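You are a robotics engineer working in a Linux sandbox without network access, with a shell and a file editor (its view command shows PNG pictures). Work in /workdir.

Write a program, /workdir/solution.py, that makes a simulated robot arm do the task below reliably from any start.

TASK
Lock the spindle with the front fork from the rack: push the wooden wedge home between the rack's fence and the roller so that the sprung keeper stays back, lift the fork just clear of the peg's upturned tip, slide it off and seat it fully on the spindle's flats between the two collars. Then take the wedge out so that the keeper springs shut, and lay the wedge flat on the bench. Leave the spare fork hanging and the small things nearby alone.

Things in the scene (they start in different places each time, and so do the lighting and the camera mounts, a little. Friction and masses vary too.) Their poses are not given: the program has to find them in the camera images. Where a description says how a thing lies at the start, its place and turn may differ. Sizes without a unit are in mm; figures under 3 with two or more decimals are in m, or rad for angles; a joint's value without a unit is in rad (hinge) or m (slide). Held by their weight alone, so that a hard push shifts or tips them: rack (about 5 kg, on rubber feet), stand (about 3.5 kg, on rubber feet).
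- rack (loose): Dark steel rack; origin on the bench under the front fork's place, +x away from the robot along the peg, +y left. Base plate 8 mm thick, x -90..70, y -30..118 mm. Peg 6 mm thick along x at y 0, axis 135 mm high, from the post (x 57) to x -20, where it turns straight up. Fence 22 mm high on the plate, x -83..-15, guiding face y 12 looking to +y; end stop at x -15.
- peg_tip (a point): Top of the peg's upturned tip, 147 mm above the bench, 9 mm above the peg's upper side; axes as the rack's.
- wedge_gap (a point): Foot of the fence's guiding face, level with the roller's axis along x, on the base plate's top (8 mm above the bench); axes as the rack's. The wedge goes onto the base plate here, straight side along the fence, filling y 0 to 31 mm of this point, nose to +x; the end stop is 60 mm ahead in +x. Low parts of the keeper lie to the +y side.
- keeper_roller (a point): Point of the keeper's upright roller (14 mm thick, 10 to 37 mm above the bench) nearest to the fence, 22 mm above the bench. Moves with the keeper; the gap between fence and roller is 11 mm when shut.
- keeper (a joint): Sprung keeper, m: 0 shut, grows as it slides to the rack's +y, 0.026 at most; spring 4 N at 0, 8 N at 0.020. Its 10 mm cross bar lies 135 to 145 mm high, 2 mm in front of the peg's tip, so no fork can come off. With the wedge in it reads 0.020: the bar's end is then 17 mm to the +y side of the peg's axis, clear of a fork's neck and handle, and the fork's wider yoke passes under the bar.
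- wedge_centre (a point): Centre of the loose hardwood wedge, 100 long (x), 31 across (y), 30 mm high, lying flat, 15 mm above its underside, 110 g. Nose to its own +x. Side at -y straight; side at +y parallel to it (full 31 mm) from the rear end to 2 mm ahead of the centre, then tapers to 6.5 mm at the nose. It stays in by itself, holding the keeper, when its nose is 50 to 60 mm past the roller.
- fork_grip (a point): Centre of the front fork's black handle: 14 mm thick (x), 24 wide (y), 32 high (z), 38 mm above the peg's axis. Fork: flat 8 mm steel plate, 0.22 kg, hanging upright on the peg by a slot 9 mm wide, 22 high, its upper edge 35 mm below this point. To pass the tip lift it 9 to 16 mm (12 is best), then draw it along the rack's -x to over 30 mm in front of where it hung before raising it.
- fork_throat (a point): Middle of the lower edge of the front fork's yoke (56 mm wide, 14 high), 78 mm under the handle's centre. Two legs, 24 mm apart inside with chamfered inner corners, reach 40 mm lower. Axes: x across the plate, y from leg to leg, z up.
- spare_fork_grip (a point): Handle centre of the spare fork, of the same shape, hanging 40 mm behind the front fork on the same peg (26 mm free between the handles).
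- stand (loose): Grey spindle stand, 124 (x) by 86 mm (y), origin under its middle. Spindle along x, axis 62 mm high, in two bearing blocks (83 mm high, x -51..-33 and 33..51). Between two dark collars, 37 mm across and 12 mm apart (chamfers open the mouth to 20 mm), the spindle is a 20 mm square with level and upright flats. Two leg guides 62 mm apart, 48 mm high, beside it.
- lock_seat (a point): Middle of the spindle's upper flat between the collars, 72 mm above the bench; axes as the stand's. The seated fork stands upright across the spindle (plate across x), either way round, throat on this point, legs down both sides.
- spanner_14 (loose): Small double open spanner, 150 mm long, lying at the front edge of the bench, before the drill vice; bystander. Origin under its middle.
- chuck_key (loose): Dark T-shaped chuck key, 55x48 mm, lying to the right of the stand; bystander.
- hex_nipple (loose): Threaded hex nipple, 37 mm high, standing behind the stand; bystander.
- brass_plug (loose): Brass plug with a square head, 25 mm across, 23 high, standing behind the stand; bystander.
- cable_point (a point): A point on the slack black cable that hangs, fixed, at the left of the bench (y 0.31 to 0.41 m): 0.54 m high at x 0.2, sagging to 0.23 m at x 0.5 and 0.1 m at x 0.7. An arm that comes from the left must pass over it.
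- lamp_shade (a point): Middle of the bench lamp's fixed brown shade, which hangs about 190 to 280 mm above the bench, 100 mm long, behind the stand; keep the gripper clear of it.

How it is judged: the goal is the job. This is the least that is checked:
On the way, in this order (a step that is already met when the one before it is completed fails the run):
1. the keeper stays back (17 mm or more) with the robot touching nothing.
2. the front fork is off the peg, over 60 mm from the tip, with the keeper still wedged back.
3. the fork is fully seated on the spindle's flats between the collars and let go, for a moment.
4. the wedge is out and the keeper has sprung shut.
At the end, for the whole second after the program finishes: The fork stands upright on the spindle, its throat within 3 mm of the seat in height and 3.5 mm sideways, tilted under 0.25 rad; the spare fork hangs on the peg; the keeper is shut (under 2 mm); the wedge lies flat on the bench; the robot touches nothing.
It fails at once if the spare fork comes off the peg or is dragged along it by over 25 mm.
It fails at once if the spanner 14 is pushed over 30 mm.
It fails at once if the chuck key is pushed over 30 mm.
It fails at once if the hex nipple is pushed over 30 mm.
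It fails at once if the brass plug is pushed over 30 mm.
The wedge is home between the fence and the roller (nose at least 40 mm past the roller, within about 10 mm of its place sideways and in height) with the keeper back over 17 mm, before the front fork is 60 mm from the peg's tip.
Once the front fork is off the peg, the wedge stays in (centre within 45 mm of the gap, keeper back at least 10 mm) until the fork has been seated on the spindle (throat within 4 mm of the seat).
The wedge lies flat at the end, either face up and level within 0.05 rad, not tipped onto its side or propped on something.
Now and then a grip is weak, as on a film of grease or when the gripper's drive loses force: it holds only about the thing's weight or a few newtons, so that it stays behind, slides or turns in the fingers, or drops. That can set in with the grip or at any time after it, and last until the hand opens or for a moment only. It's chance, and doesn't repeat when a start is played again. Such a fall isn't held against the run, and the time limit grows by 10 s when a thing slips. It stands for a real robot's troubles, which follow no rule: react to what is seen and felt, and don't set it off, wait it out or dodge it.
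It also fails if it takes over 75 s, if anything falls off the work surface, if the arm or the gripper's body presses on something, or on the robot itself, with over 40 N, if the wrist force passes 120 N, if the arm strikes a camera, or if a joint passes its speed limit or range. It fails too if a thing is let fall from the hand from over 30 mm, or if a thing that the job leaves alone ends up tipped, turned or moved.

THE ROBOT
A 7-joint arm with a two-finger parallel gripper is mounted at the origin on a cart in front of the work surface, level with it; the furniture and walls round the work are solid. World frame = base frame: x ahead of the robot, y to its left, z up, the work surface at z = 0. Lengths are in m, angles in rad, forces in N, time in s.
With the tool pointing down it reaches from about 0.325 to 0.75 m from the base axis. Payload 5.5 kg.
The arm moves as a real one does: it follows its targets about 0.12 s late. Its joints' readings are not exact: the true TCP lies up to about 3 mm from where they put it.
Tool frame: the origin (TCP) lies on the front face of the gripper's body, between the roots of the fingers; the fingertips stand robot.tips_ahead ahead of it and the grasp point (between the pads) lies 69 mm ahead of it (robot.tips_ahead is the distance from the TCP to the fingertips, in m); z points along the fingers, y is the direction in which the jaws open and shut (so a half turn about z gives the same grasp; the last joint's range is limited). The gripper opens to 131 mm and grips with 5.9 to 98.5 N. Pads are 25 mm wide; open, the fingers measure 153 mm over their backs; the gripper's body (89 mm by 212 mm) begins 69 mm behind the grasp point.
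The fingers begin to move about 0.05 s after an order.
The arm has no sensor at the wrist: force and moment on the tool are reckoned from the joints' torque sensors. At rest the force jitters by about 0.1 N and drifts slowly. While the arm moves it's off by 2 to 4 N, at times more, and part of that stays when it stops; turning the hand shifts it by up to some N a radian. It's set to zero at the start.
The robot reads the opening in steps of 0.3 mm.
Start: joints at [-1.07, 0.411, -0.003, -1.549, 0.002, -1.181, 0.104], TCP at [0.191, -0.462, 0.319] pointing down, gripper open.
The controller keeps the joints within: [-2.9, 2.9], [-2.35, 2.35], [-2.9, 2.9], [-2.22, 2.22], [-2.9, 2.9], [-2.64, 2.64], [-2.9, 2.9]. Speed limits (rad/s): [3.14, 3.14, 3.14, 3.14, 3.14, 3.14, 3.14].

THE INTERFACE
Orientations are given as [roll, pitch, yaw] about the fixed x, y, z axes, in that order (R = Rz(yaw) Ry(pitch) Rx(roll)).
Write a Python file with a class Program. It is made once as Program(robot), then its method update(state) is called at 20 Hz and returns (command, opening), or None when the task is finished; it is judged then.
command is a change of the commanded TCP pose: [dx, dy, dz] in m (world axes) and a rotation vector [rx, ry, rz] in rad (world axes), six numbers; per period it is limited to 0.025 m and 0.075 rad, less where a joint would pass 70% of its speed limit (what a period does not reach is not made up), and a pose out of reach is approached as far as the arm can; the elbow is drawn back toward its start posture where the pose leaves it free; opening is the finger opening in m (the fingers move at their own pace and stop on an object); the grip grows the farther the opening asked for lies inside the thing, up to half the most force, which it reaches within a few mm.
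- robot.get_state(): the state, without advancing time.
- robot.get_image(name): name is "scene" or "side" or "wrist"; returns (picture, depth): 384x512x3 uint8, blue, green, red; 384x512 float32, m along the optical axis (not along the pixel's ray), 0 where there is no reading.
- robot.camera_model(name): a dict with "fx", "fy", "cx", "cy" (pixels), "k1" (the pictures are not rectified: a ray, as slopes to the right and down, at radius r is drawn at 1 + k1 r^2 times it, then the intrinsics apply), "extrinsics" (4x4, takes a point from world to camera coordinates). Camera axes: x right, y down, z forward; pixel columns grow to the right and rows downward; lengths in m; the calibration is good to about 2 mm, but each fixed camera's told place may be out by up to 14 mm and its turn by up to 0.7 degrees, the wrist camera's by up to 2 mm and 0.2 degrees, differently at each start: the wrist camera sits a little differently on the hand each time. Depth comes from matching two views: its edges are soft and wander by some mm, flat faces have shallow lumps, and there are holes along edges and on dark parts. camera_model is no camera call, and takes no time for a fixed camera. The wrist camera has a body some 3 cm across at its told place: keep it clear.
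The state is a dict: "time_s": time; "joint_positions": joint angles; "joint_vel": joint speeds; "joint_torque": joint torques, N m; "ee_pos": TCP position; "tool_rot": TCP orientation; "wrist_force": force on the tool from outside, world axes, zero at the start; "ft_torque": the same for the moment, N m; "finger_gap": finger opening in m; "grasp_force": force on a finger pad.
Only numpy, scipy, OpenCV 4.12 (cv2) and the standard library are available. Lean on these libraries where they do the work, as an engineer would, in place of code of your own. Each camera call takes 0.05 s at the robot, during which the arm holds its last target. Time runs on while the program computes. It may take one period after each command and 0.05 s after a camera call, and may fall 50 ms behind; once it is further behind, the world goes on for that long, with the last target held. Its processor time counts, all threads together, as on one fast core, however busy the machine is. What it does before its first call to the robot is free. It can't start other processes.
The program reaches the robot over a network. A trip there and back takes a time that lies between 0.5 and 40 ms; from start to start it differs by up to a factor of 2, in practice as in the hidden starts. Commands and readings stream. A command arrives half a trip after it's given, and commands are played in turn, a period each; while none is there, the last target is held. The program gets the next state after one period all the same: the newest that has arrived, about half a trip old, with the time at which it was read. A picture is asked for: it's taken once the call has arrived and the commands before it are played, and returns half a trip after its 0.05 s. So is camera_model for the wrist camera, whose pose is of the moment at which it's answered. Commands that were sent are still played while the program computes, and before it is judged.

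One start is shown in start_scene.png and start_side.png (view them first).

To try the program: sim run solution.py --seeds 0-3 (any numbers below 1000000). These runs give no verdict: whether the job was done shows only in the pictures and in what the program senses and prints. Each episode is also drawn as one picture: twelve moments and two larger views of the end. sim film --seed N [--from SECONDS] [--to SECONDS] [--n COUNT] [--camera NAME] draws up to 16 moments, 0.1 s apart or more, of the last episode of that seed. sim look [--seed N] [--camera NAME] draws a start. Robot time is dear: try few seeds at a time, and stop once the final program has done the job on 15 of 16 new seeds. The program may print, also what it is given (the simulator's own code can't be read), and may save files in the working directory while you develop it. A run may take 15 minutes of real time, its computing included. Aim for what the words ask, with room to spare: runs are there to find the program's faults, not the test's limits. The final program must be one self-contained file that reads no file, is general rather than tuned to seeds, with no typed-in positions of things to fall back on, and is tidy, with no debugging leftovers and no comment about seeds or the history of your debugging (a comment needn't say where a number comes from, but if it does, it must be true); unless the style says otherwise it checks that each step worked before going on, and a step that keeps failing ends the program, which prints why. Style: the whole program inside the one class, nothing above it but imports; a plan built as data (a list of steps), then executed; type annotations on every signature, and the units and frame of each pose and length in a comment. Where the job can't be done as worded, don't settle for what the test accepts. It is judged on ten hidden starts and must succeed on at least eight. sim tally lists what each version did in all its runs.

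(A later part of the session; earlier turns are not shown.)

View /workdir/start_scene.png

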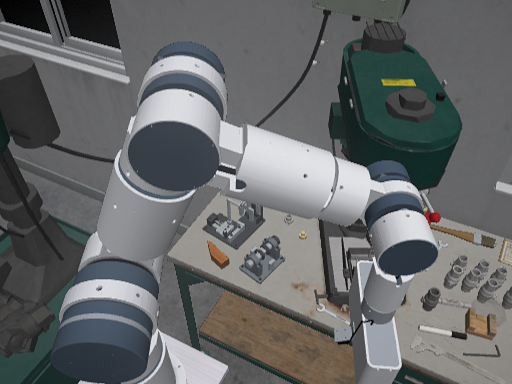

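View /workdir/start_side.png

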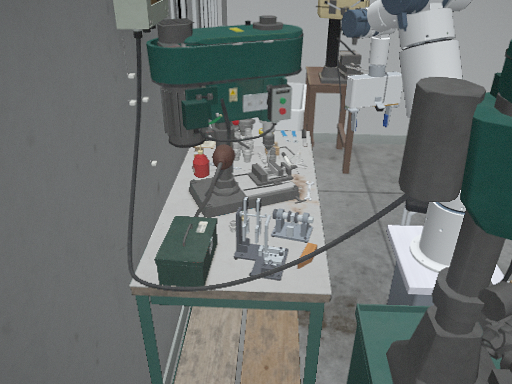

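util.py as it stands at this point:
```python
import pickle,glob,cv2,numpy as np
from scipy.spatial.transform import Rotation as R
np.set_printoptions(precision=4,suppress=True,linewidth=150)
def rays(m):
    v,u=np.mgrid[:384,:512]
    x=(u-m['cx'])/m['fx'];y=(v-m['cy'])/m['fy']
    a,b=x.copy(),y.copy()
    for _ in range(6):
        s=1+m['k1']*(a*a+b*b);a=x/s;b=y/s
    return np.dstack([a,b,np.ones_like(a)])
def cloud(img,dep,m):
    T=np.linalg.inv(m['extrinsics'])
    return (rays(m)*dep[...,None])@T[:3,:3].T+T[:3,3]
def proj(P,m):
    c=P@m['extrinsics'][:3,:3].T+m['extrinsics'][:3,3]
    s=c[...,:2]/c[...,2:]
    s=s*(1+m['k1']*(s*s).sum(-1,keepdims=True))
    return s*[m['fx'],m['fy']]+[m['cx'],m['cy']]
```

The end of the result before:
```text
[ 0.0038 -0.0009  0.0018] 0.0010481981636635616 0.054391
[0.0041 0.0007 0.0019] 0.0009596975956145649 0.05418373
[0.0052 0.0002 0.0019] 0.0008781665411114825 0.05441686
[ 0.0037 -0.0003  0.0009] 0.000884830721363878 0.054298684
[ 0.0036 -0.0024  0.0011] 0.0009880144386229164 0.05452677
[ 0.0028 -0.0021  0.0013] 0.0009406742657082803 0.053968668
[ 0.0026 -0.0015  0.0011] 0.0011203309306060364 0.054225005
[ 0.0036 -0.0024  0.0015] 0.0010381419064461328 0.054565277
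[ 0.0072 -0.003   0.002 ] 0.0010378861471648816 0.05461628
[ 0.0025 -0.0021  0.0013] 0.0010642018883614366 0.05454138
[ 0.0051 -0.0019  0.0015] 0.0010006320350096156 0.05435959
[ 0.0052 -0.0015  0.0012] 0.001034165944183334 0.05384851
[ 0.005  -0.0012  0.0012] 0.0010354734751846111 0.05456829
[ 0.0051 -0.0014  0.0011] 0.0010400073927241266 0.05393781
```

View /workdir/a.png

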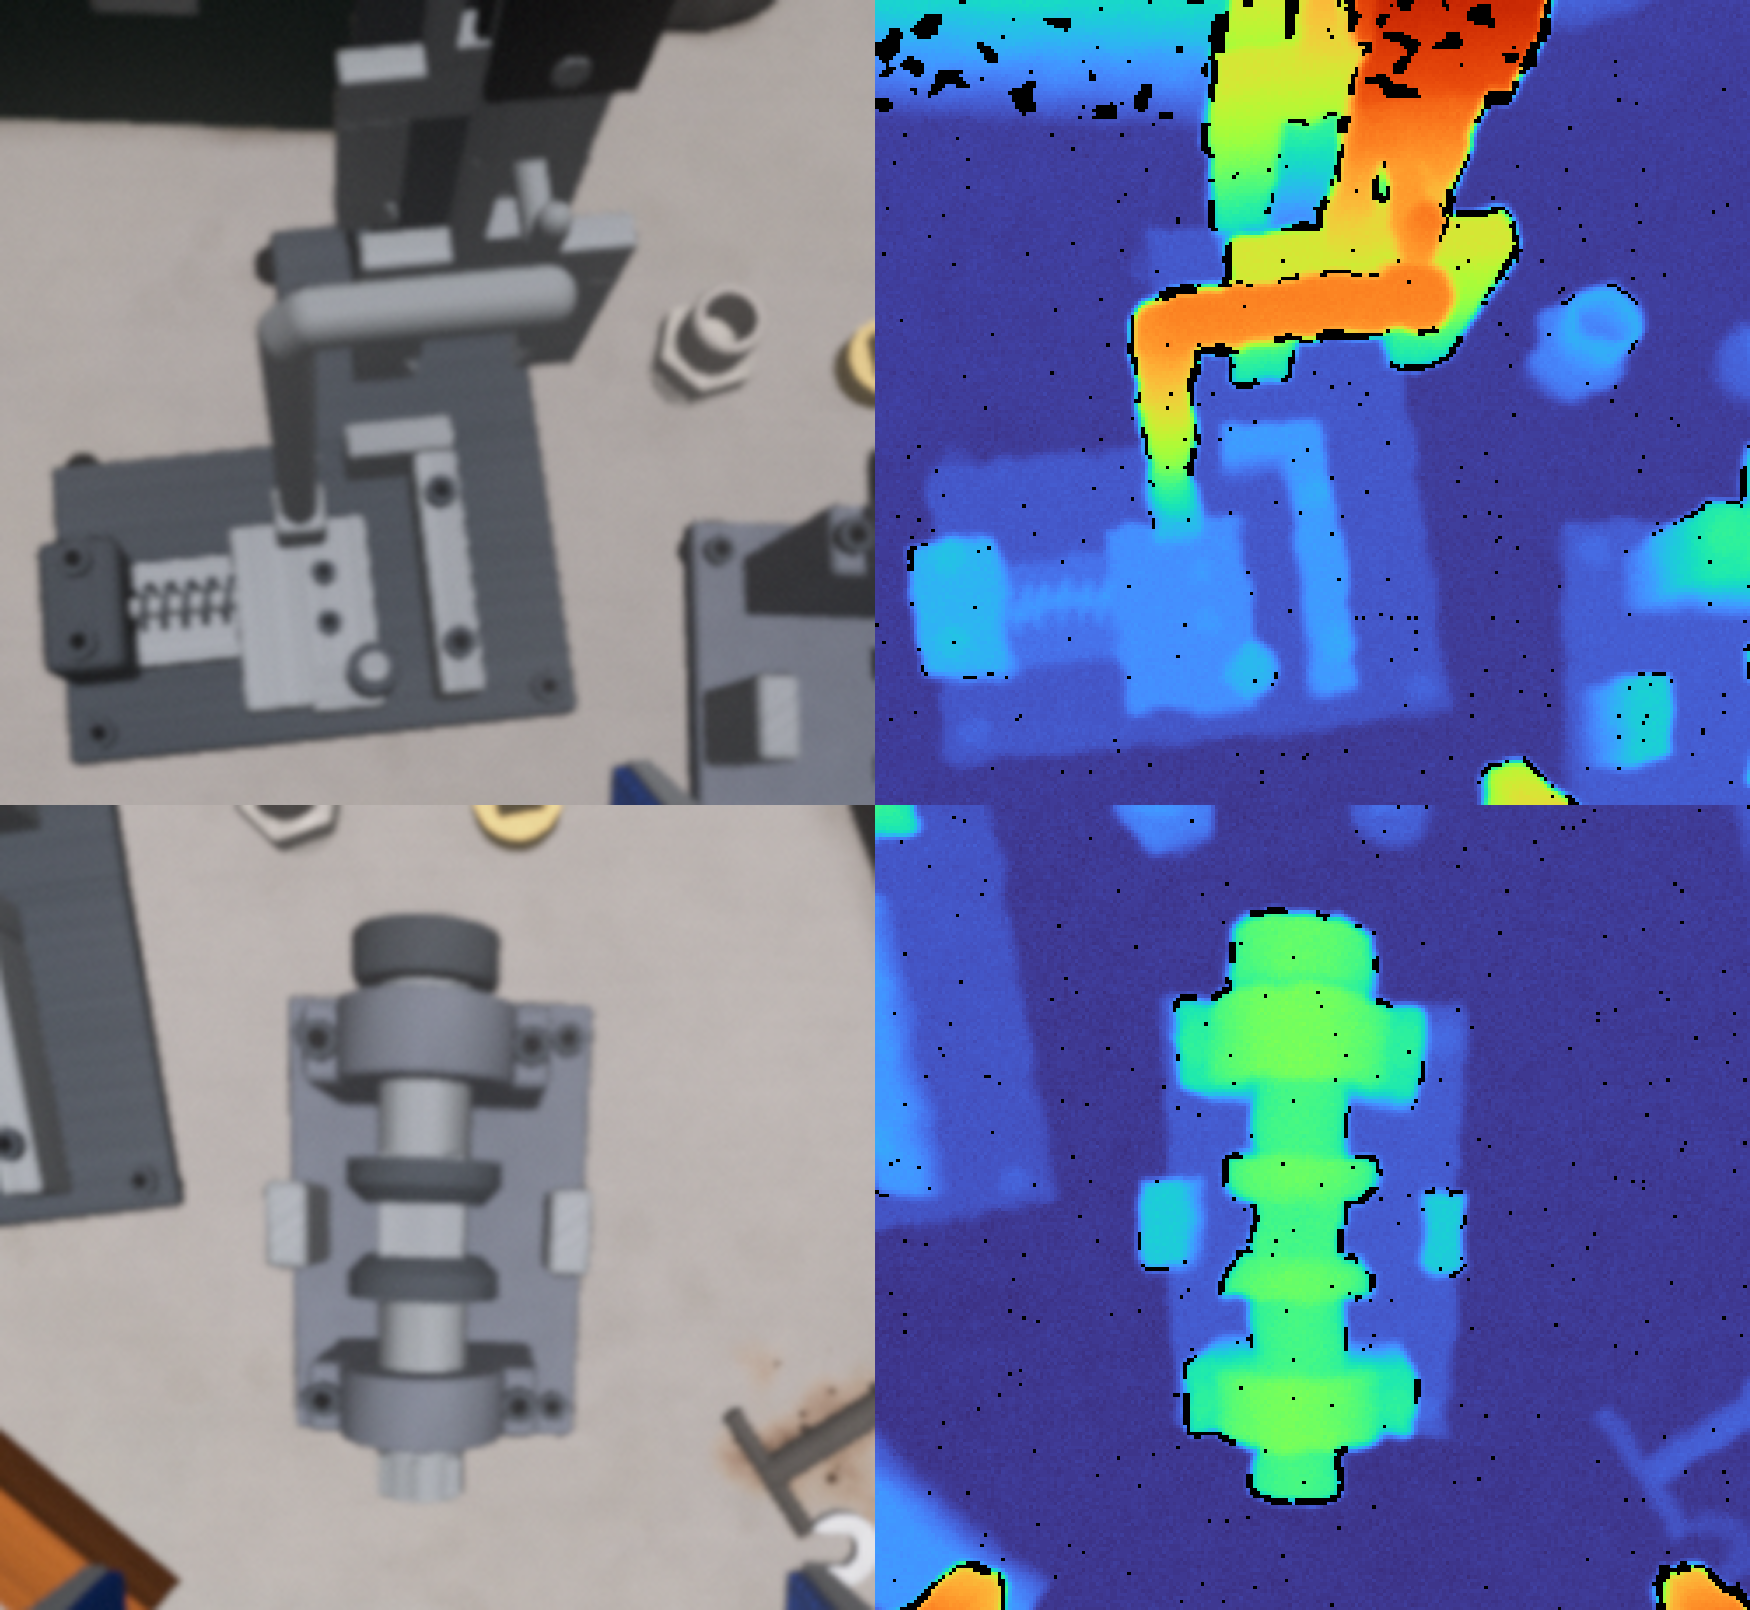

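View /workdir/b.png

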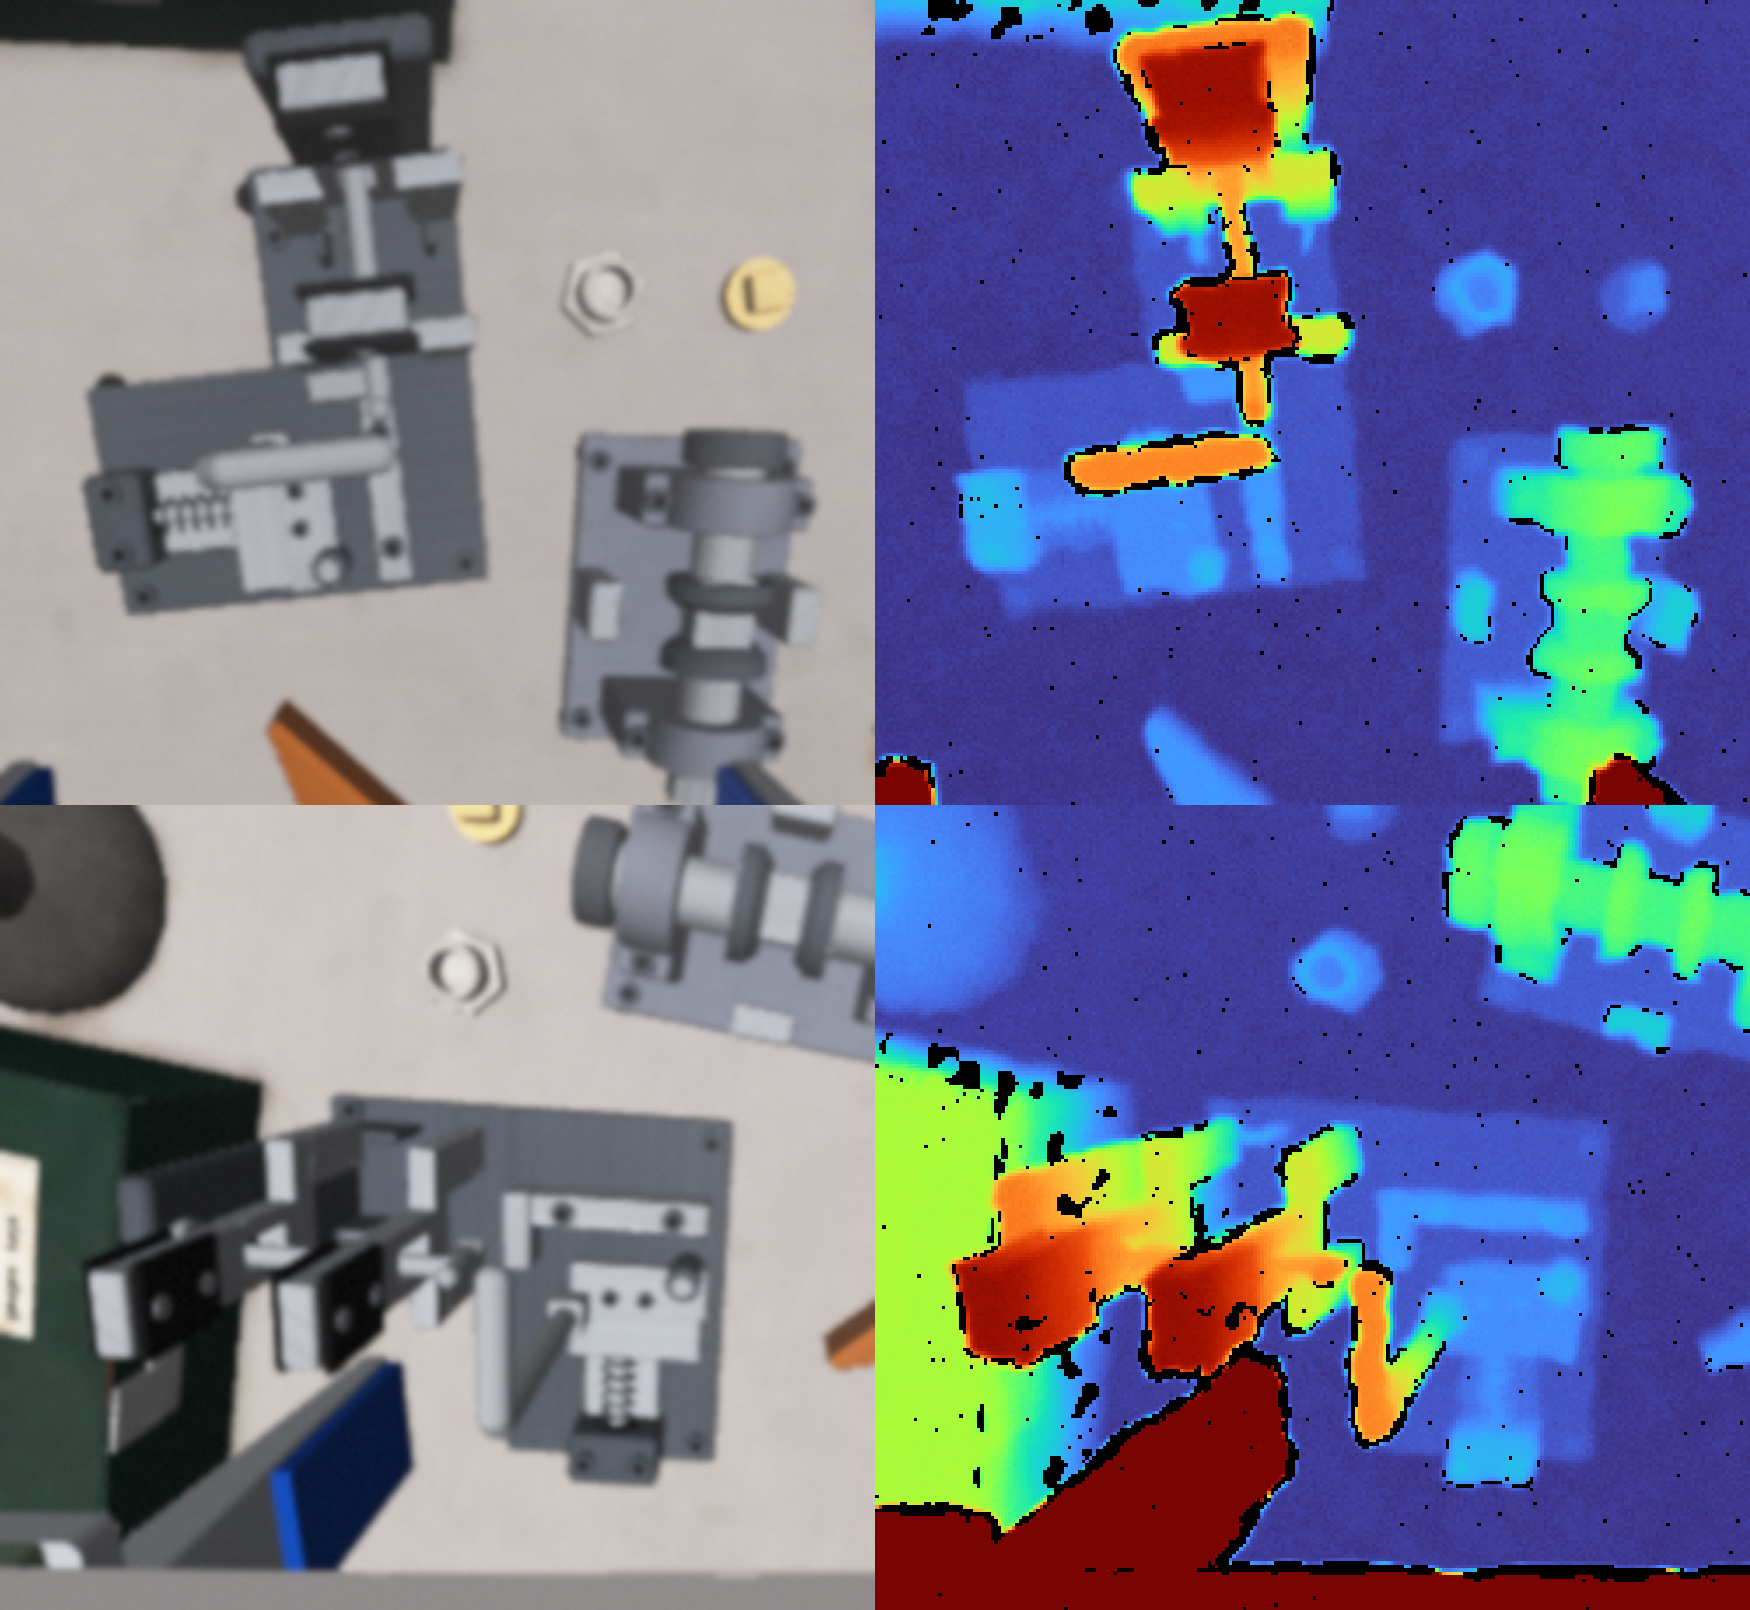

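```bash
cd /workdir; cat >> util.py <<'E'
def ortho(view,pose,z,xr,yr,s=6000,grid=0.01):
    (im,dep),m=view[:2]
    xs=np.arange(xr[1],xr[0],-1/s);ys=np.arange(yr[1],yr[0],-1/s)
    X,Y=np.meshgrid(xs,ys,indexing='ij');c,sn=np.cos(pose[2]),np.sin(pose[2])
    P=np.dstack([pose[0]+c*X-sn*Y,pose[1]+sn*X+c*Y,np.full_like(X,z)])
    uv=proj(P,m).astype(np.float32);o=cv2.remap(im,uv[...,0],uv[...,1],cv2.INTER_CUBIC)
    o=(255*(o/255.)**0.8).astype(np.uint8);g=o.copy()
    for x in np.arange(np.ceil(xr[0]/grid),xr[1]/grid):
        r=int((xr[1]-x*grid)*s);cv2.line(g,(0,r),(3000,r),(0,255,255),1);cv2.putText(o,'%d'%round(x*grid*1000),(0,r),0,0.4,(0,0,255))
    for y in np.arange(np.ceil(yr[0]/grid),yr[1]/grid):
        r=int((yr[1]-y*grid)*s);cv2.line(g,(r,0),(r,3000),(0,255,255),1);cv2.putText(o,'%d'%round(y*grid*1000),(r,10),0,0.4,(0,0,255))
    return cv2.addWeighted(o,0.75,g,0.25,0)
def onplane(view,uv,z):
    m=view[1];r=rays(m)[int(uv[1]),int(uv[0])];T=np.linalg.inv(m['extrinsics']);d=T[:3,:3]@r
    return T[:3,3]+d*(z-T[2,3])/d[2]
E
cat > v4.py <<'E'
from util import *
from scipy.optimize import least_squares
d=pickle.load(open(sorted(glob.glob('d/p1_*'))[0],'rb'))
V=d['views']
a=onplane(V[2],(170+576/3.5,710/3.5),0.0095);b=onplane(V[2],(170+73/3.5,763/3.5),0.0095);print(a,b,np.linalg.norm(a-b))
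yaw=np.arctan2(*(b-a)[1::-1])-np.pi/2;c,s=np.cos(yaw),np.sin(yaw)
o=a[:2]+np.array([[c,-s],[s,c]])@[0.09,0.03];pose=(*o,yaw);print(pose)
cv2.imwrite('a.png',np.vstack([np.hstack([ortho(V[k],pose,z+.0015,(-.1,.08),(-.04,.13),5000) for k,z in r]) for r in (((9,.008),(2,.030)),((10,.008),(9,.189)))]))
# kinematics
L=d['log'];Q=np.array([l[0]['joint_positions'] for l in L]);P=np.array([l[0]['ee_pos'] for l in L]);RR=R.from_euler('xyz',[l[0]['tool_rot'] for l in L])
def fk(q,x,sg):
    T=np.eye(4);out=[]
    for i,(ax,off) in enumerate(zip('zyzyzyz',x.reshape(-1,3))):
        A=np.eye(4);A[:3,3]=off;A[:3,:3]=R.from_euler(ax,q[i]*sg[i]).as_matrix();T=T@A
    return T
import itertools
for sg in itertools.product([1],[1],[1,-1],[1,-1],[1,-1],[1,-1],[1,-1]):
    e=[(R.from_matrix(fk(Q[i],np.zeros(21),sg)[:3,:3]).inv()*RR[i]) for i in range(0,len(Q),40)]
    sp=max((x*e[0].inv()).magnitude() for x in e)
    if sp<0.02:
        print(sg,sp,e[0].as_rotvec())
        r=least_squares(lambda x:np.r_[np.concatenate([fk(Q[i],x,sg)[:3,3]-P[i] for i in range(0,len(Q),10)]),1e-4*x],np.zeros(21));print(r.x.reshape(-1,3),r.cost)
E
python3 v4.py
```

View /workdir/a.png

```text
[ 0.5347 -0.0341  0.0095] [0.5186 0.1112 0.0095] 0.14620582061632262
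(np.float64(0.6208037254017141), np.float64(0.005581707963877358), np.float64(0.11025934082009847))
(1, 1, 1, -1, 1, -1, 1) 6.231005444360762e-16 [0.     0.     3.1416]
[[ 0.      0.      0.1777]
 [ 0.      0.0597  0.1777]
 [-0.      0.0597  0.2181]
 [ 0.     -0.0489  0.2181]
 [-0.     -0.0489  0.1747]
 [ 0.     -0.0371  0.1747]
 [-0.     -0.0371  0.3033]] 1.6301725541778578e-09
```

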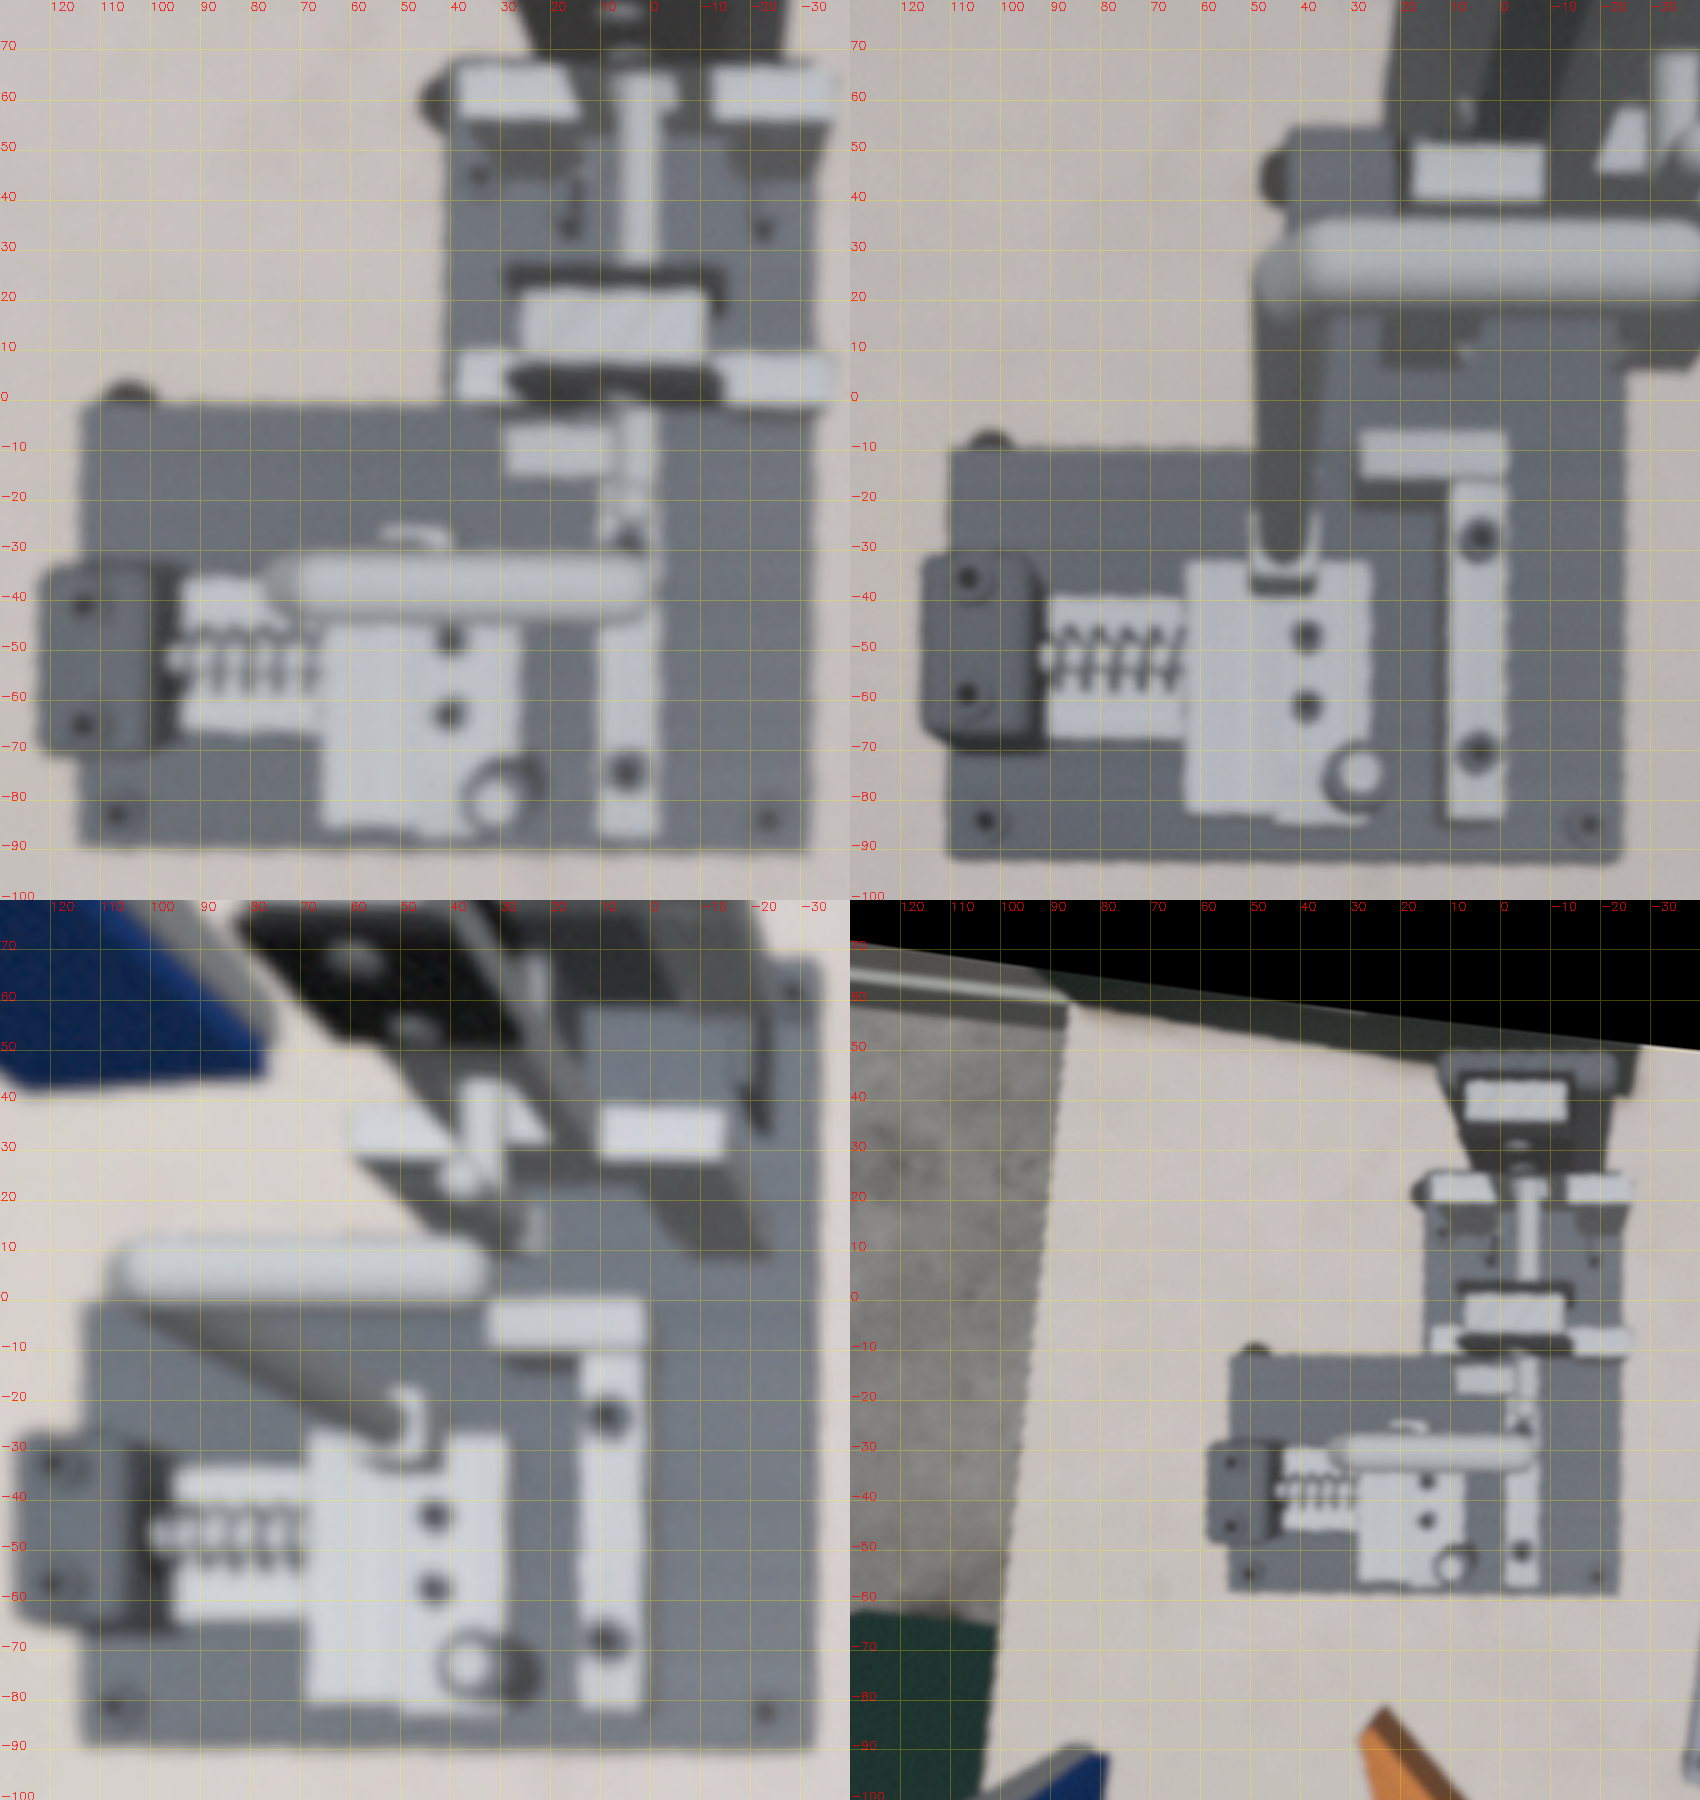

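```bash
cd /workdir; for s in 2 3 4 5 6 7 8 9 10 11 12 13; do sim look --seed $s --camera side; done > l.txt; cat > v5.py <<'E'
from util import *
fs=[l.split()[-1] for l in open('l.txt')]
ims=[cv2.resize(cv2.imread(f)[130:300,170:340],None,fx=2.6,fy=2.6,interpolation=cv2.INTER_CUBIC) for f in fs]
cv2.imwrite('a.png',np.vstack([np.hstack(ims[i:i+4]) for i in (0,4,8)]))
for f in sorted(glob.glob('p0_*.pkl')):
    d=pickle.load(open(f,'rb'));(i,dep),m=d['side'];p=cloud(i,dep,m)
    k=(dep>0)&(p[...,2]>0.17)&(p[...,2]<0.3)&(p[...,0]>0.65)&(p[...,0]<0.78)&(p[...,1]<-0.03)&(p[...,1]>-0.25)&(i[...,2]>1.3*i[...,1])
    print(np.percentile(p[k],[0,2,50,98,100],axis=0))
d=pickle.load(open(sorted(glob.glob('d/p1_*'))[0],'rb'))
V=d['views']
cv2.imwrite('b.png',np.vstack([cv2.resize(V[k][0][0][195:295,60:460],None,fx=4,fy=4,interpolation=cv2.INTER_CUBIC) for k in (3,11,12,13)]))
E
python3 v5.py; sim film --seed 1 --from 12 --to 16 --n 4 --camera side
```

View /workdir/a.png

View /workdir/b.png

View /workdir/pics/film_3_1.png

```text
[[ 0.6799 -0.2078  0.2042]
 [ 0.6806 -0.1864  0.2113]
 [ 0.6979 -0.1364  0.2473]
 [ 0.7268 -0.1105  0.2644]
 [ 0.7289 -0.1008  0.2667]]
[[ 0.6774 -0.2089  0.1867]
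 [ 0.6787 -0.1869  0.2007]
 [ 0.6972 -0.1248  0.2351]
 [ 0.7363 -0.0945  0.2522]
 [ 0.743  -0.0904  0.2545]]
picture: /workdir/pics/part_0_1.png
```

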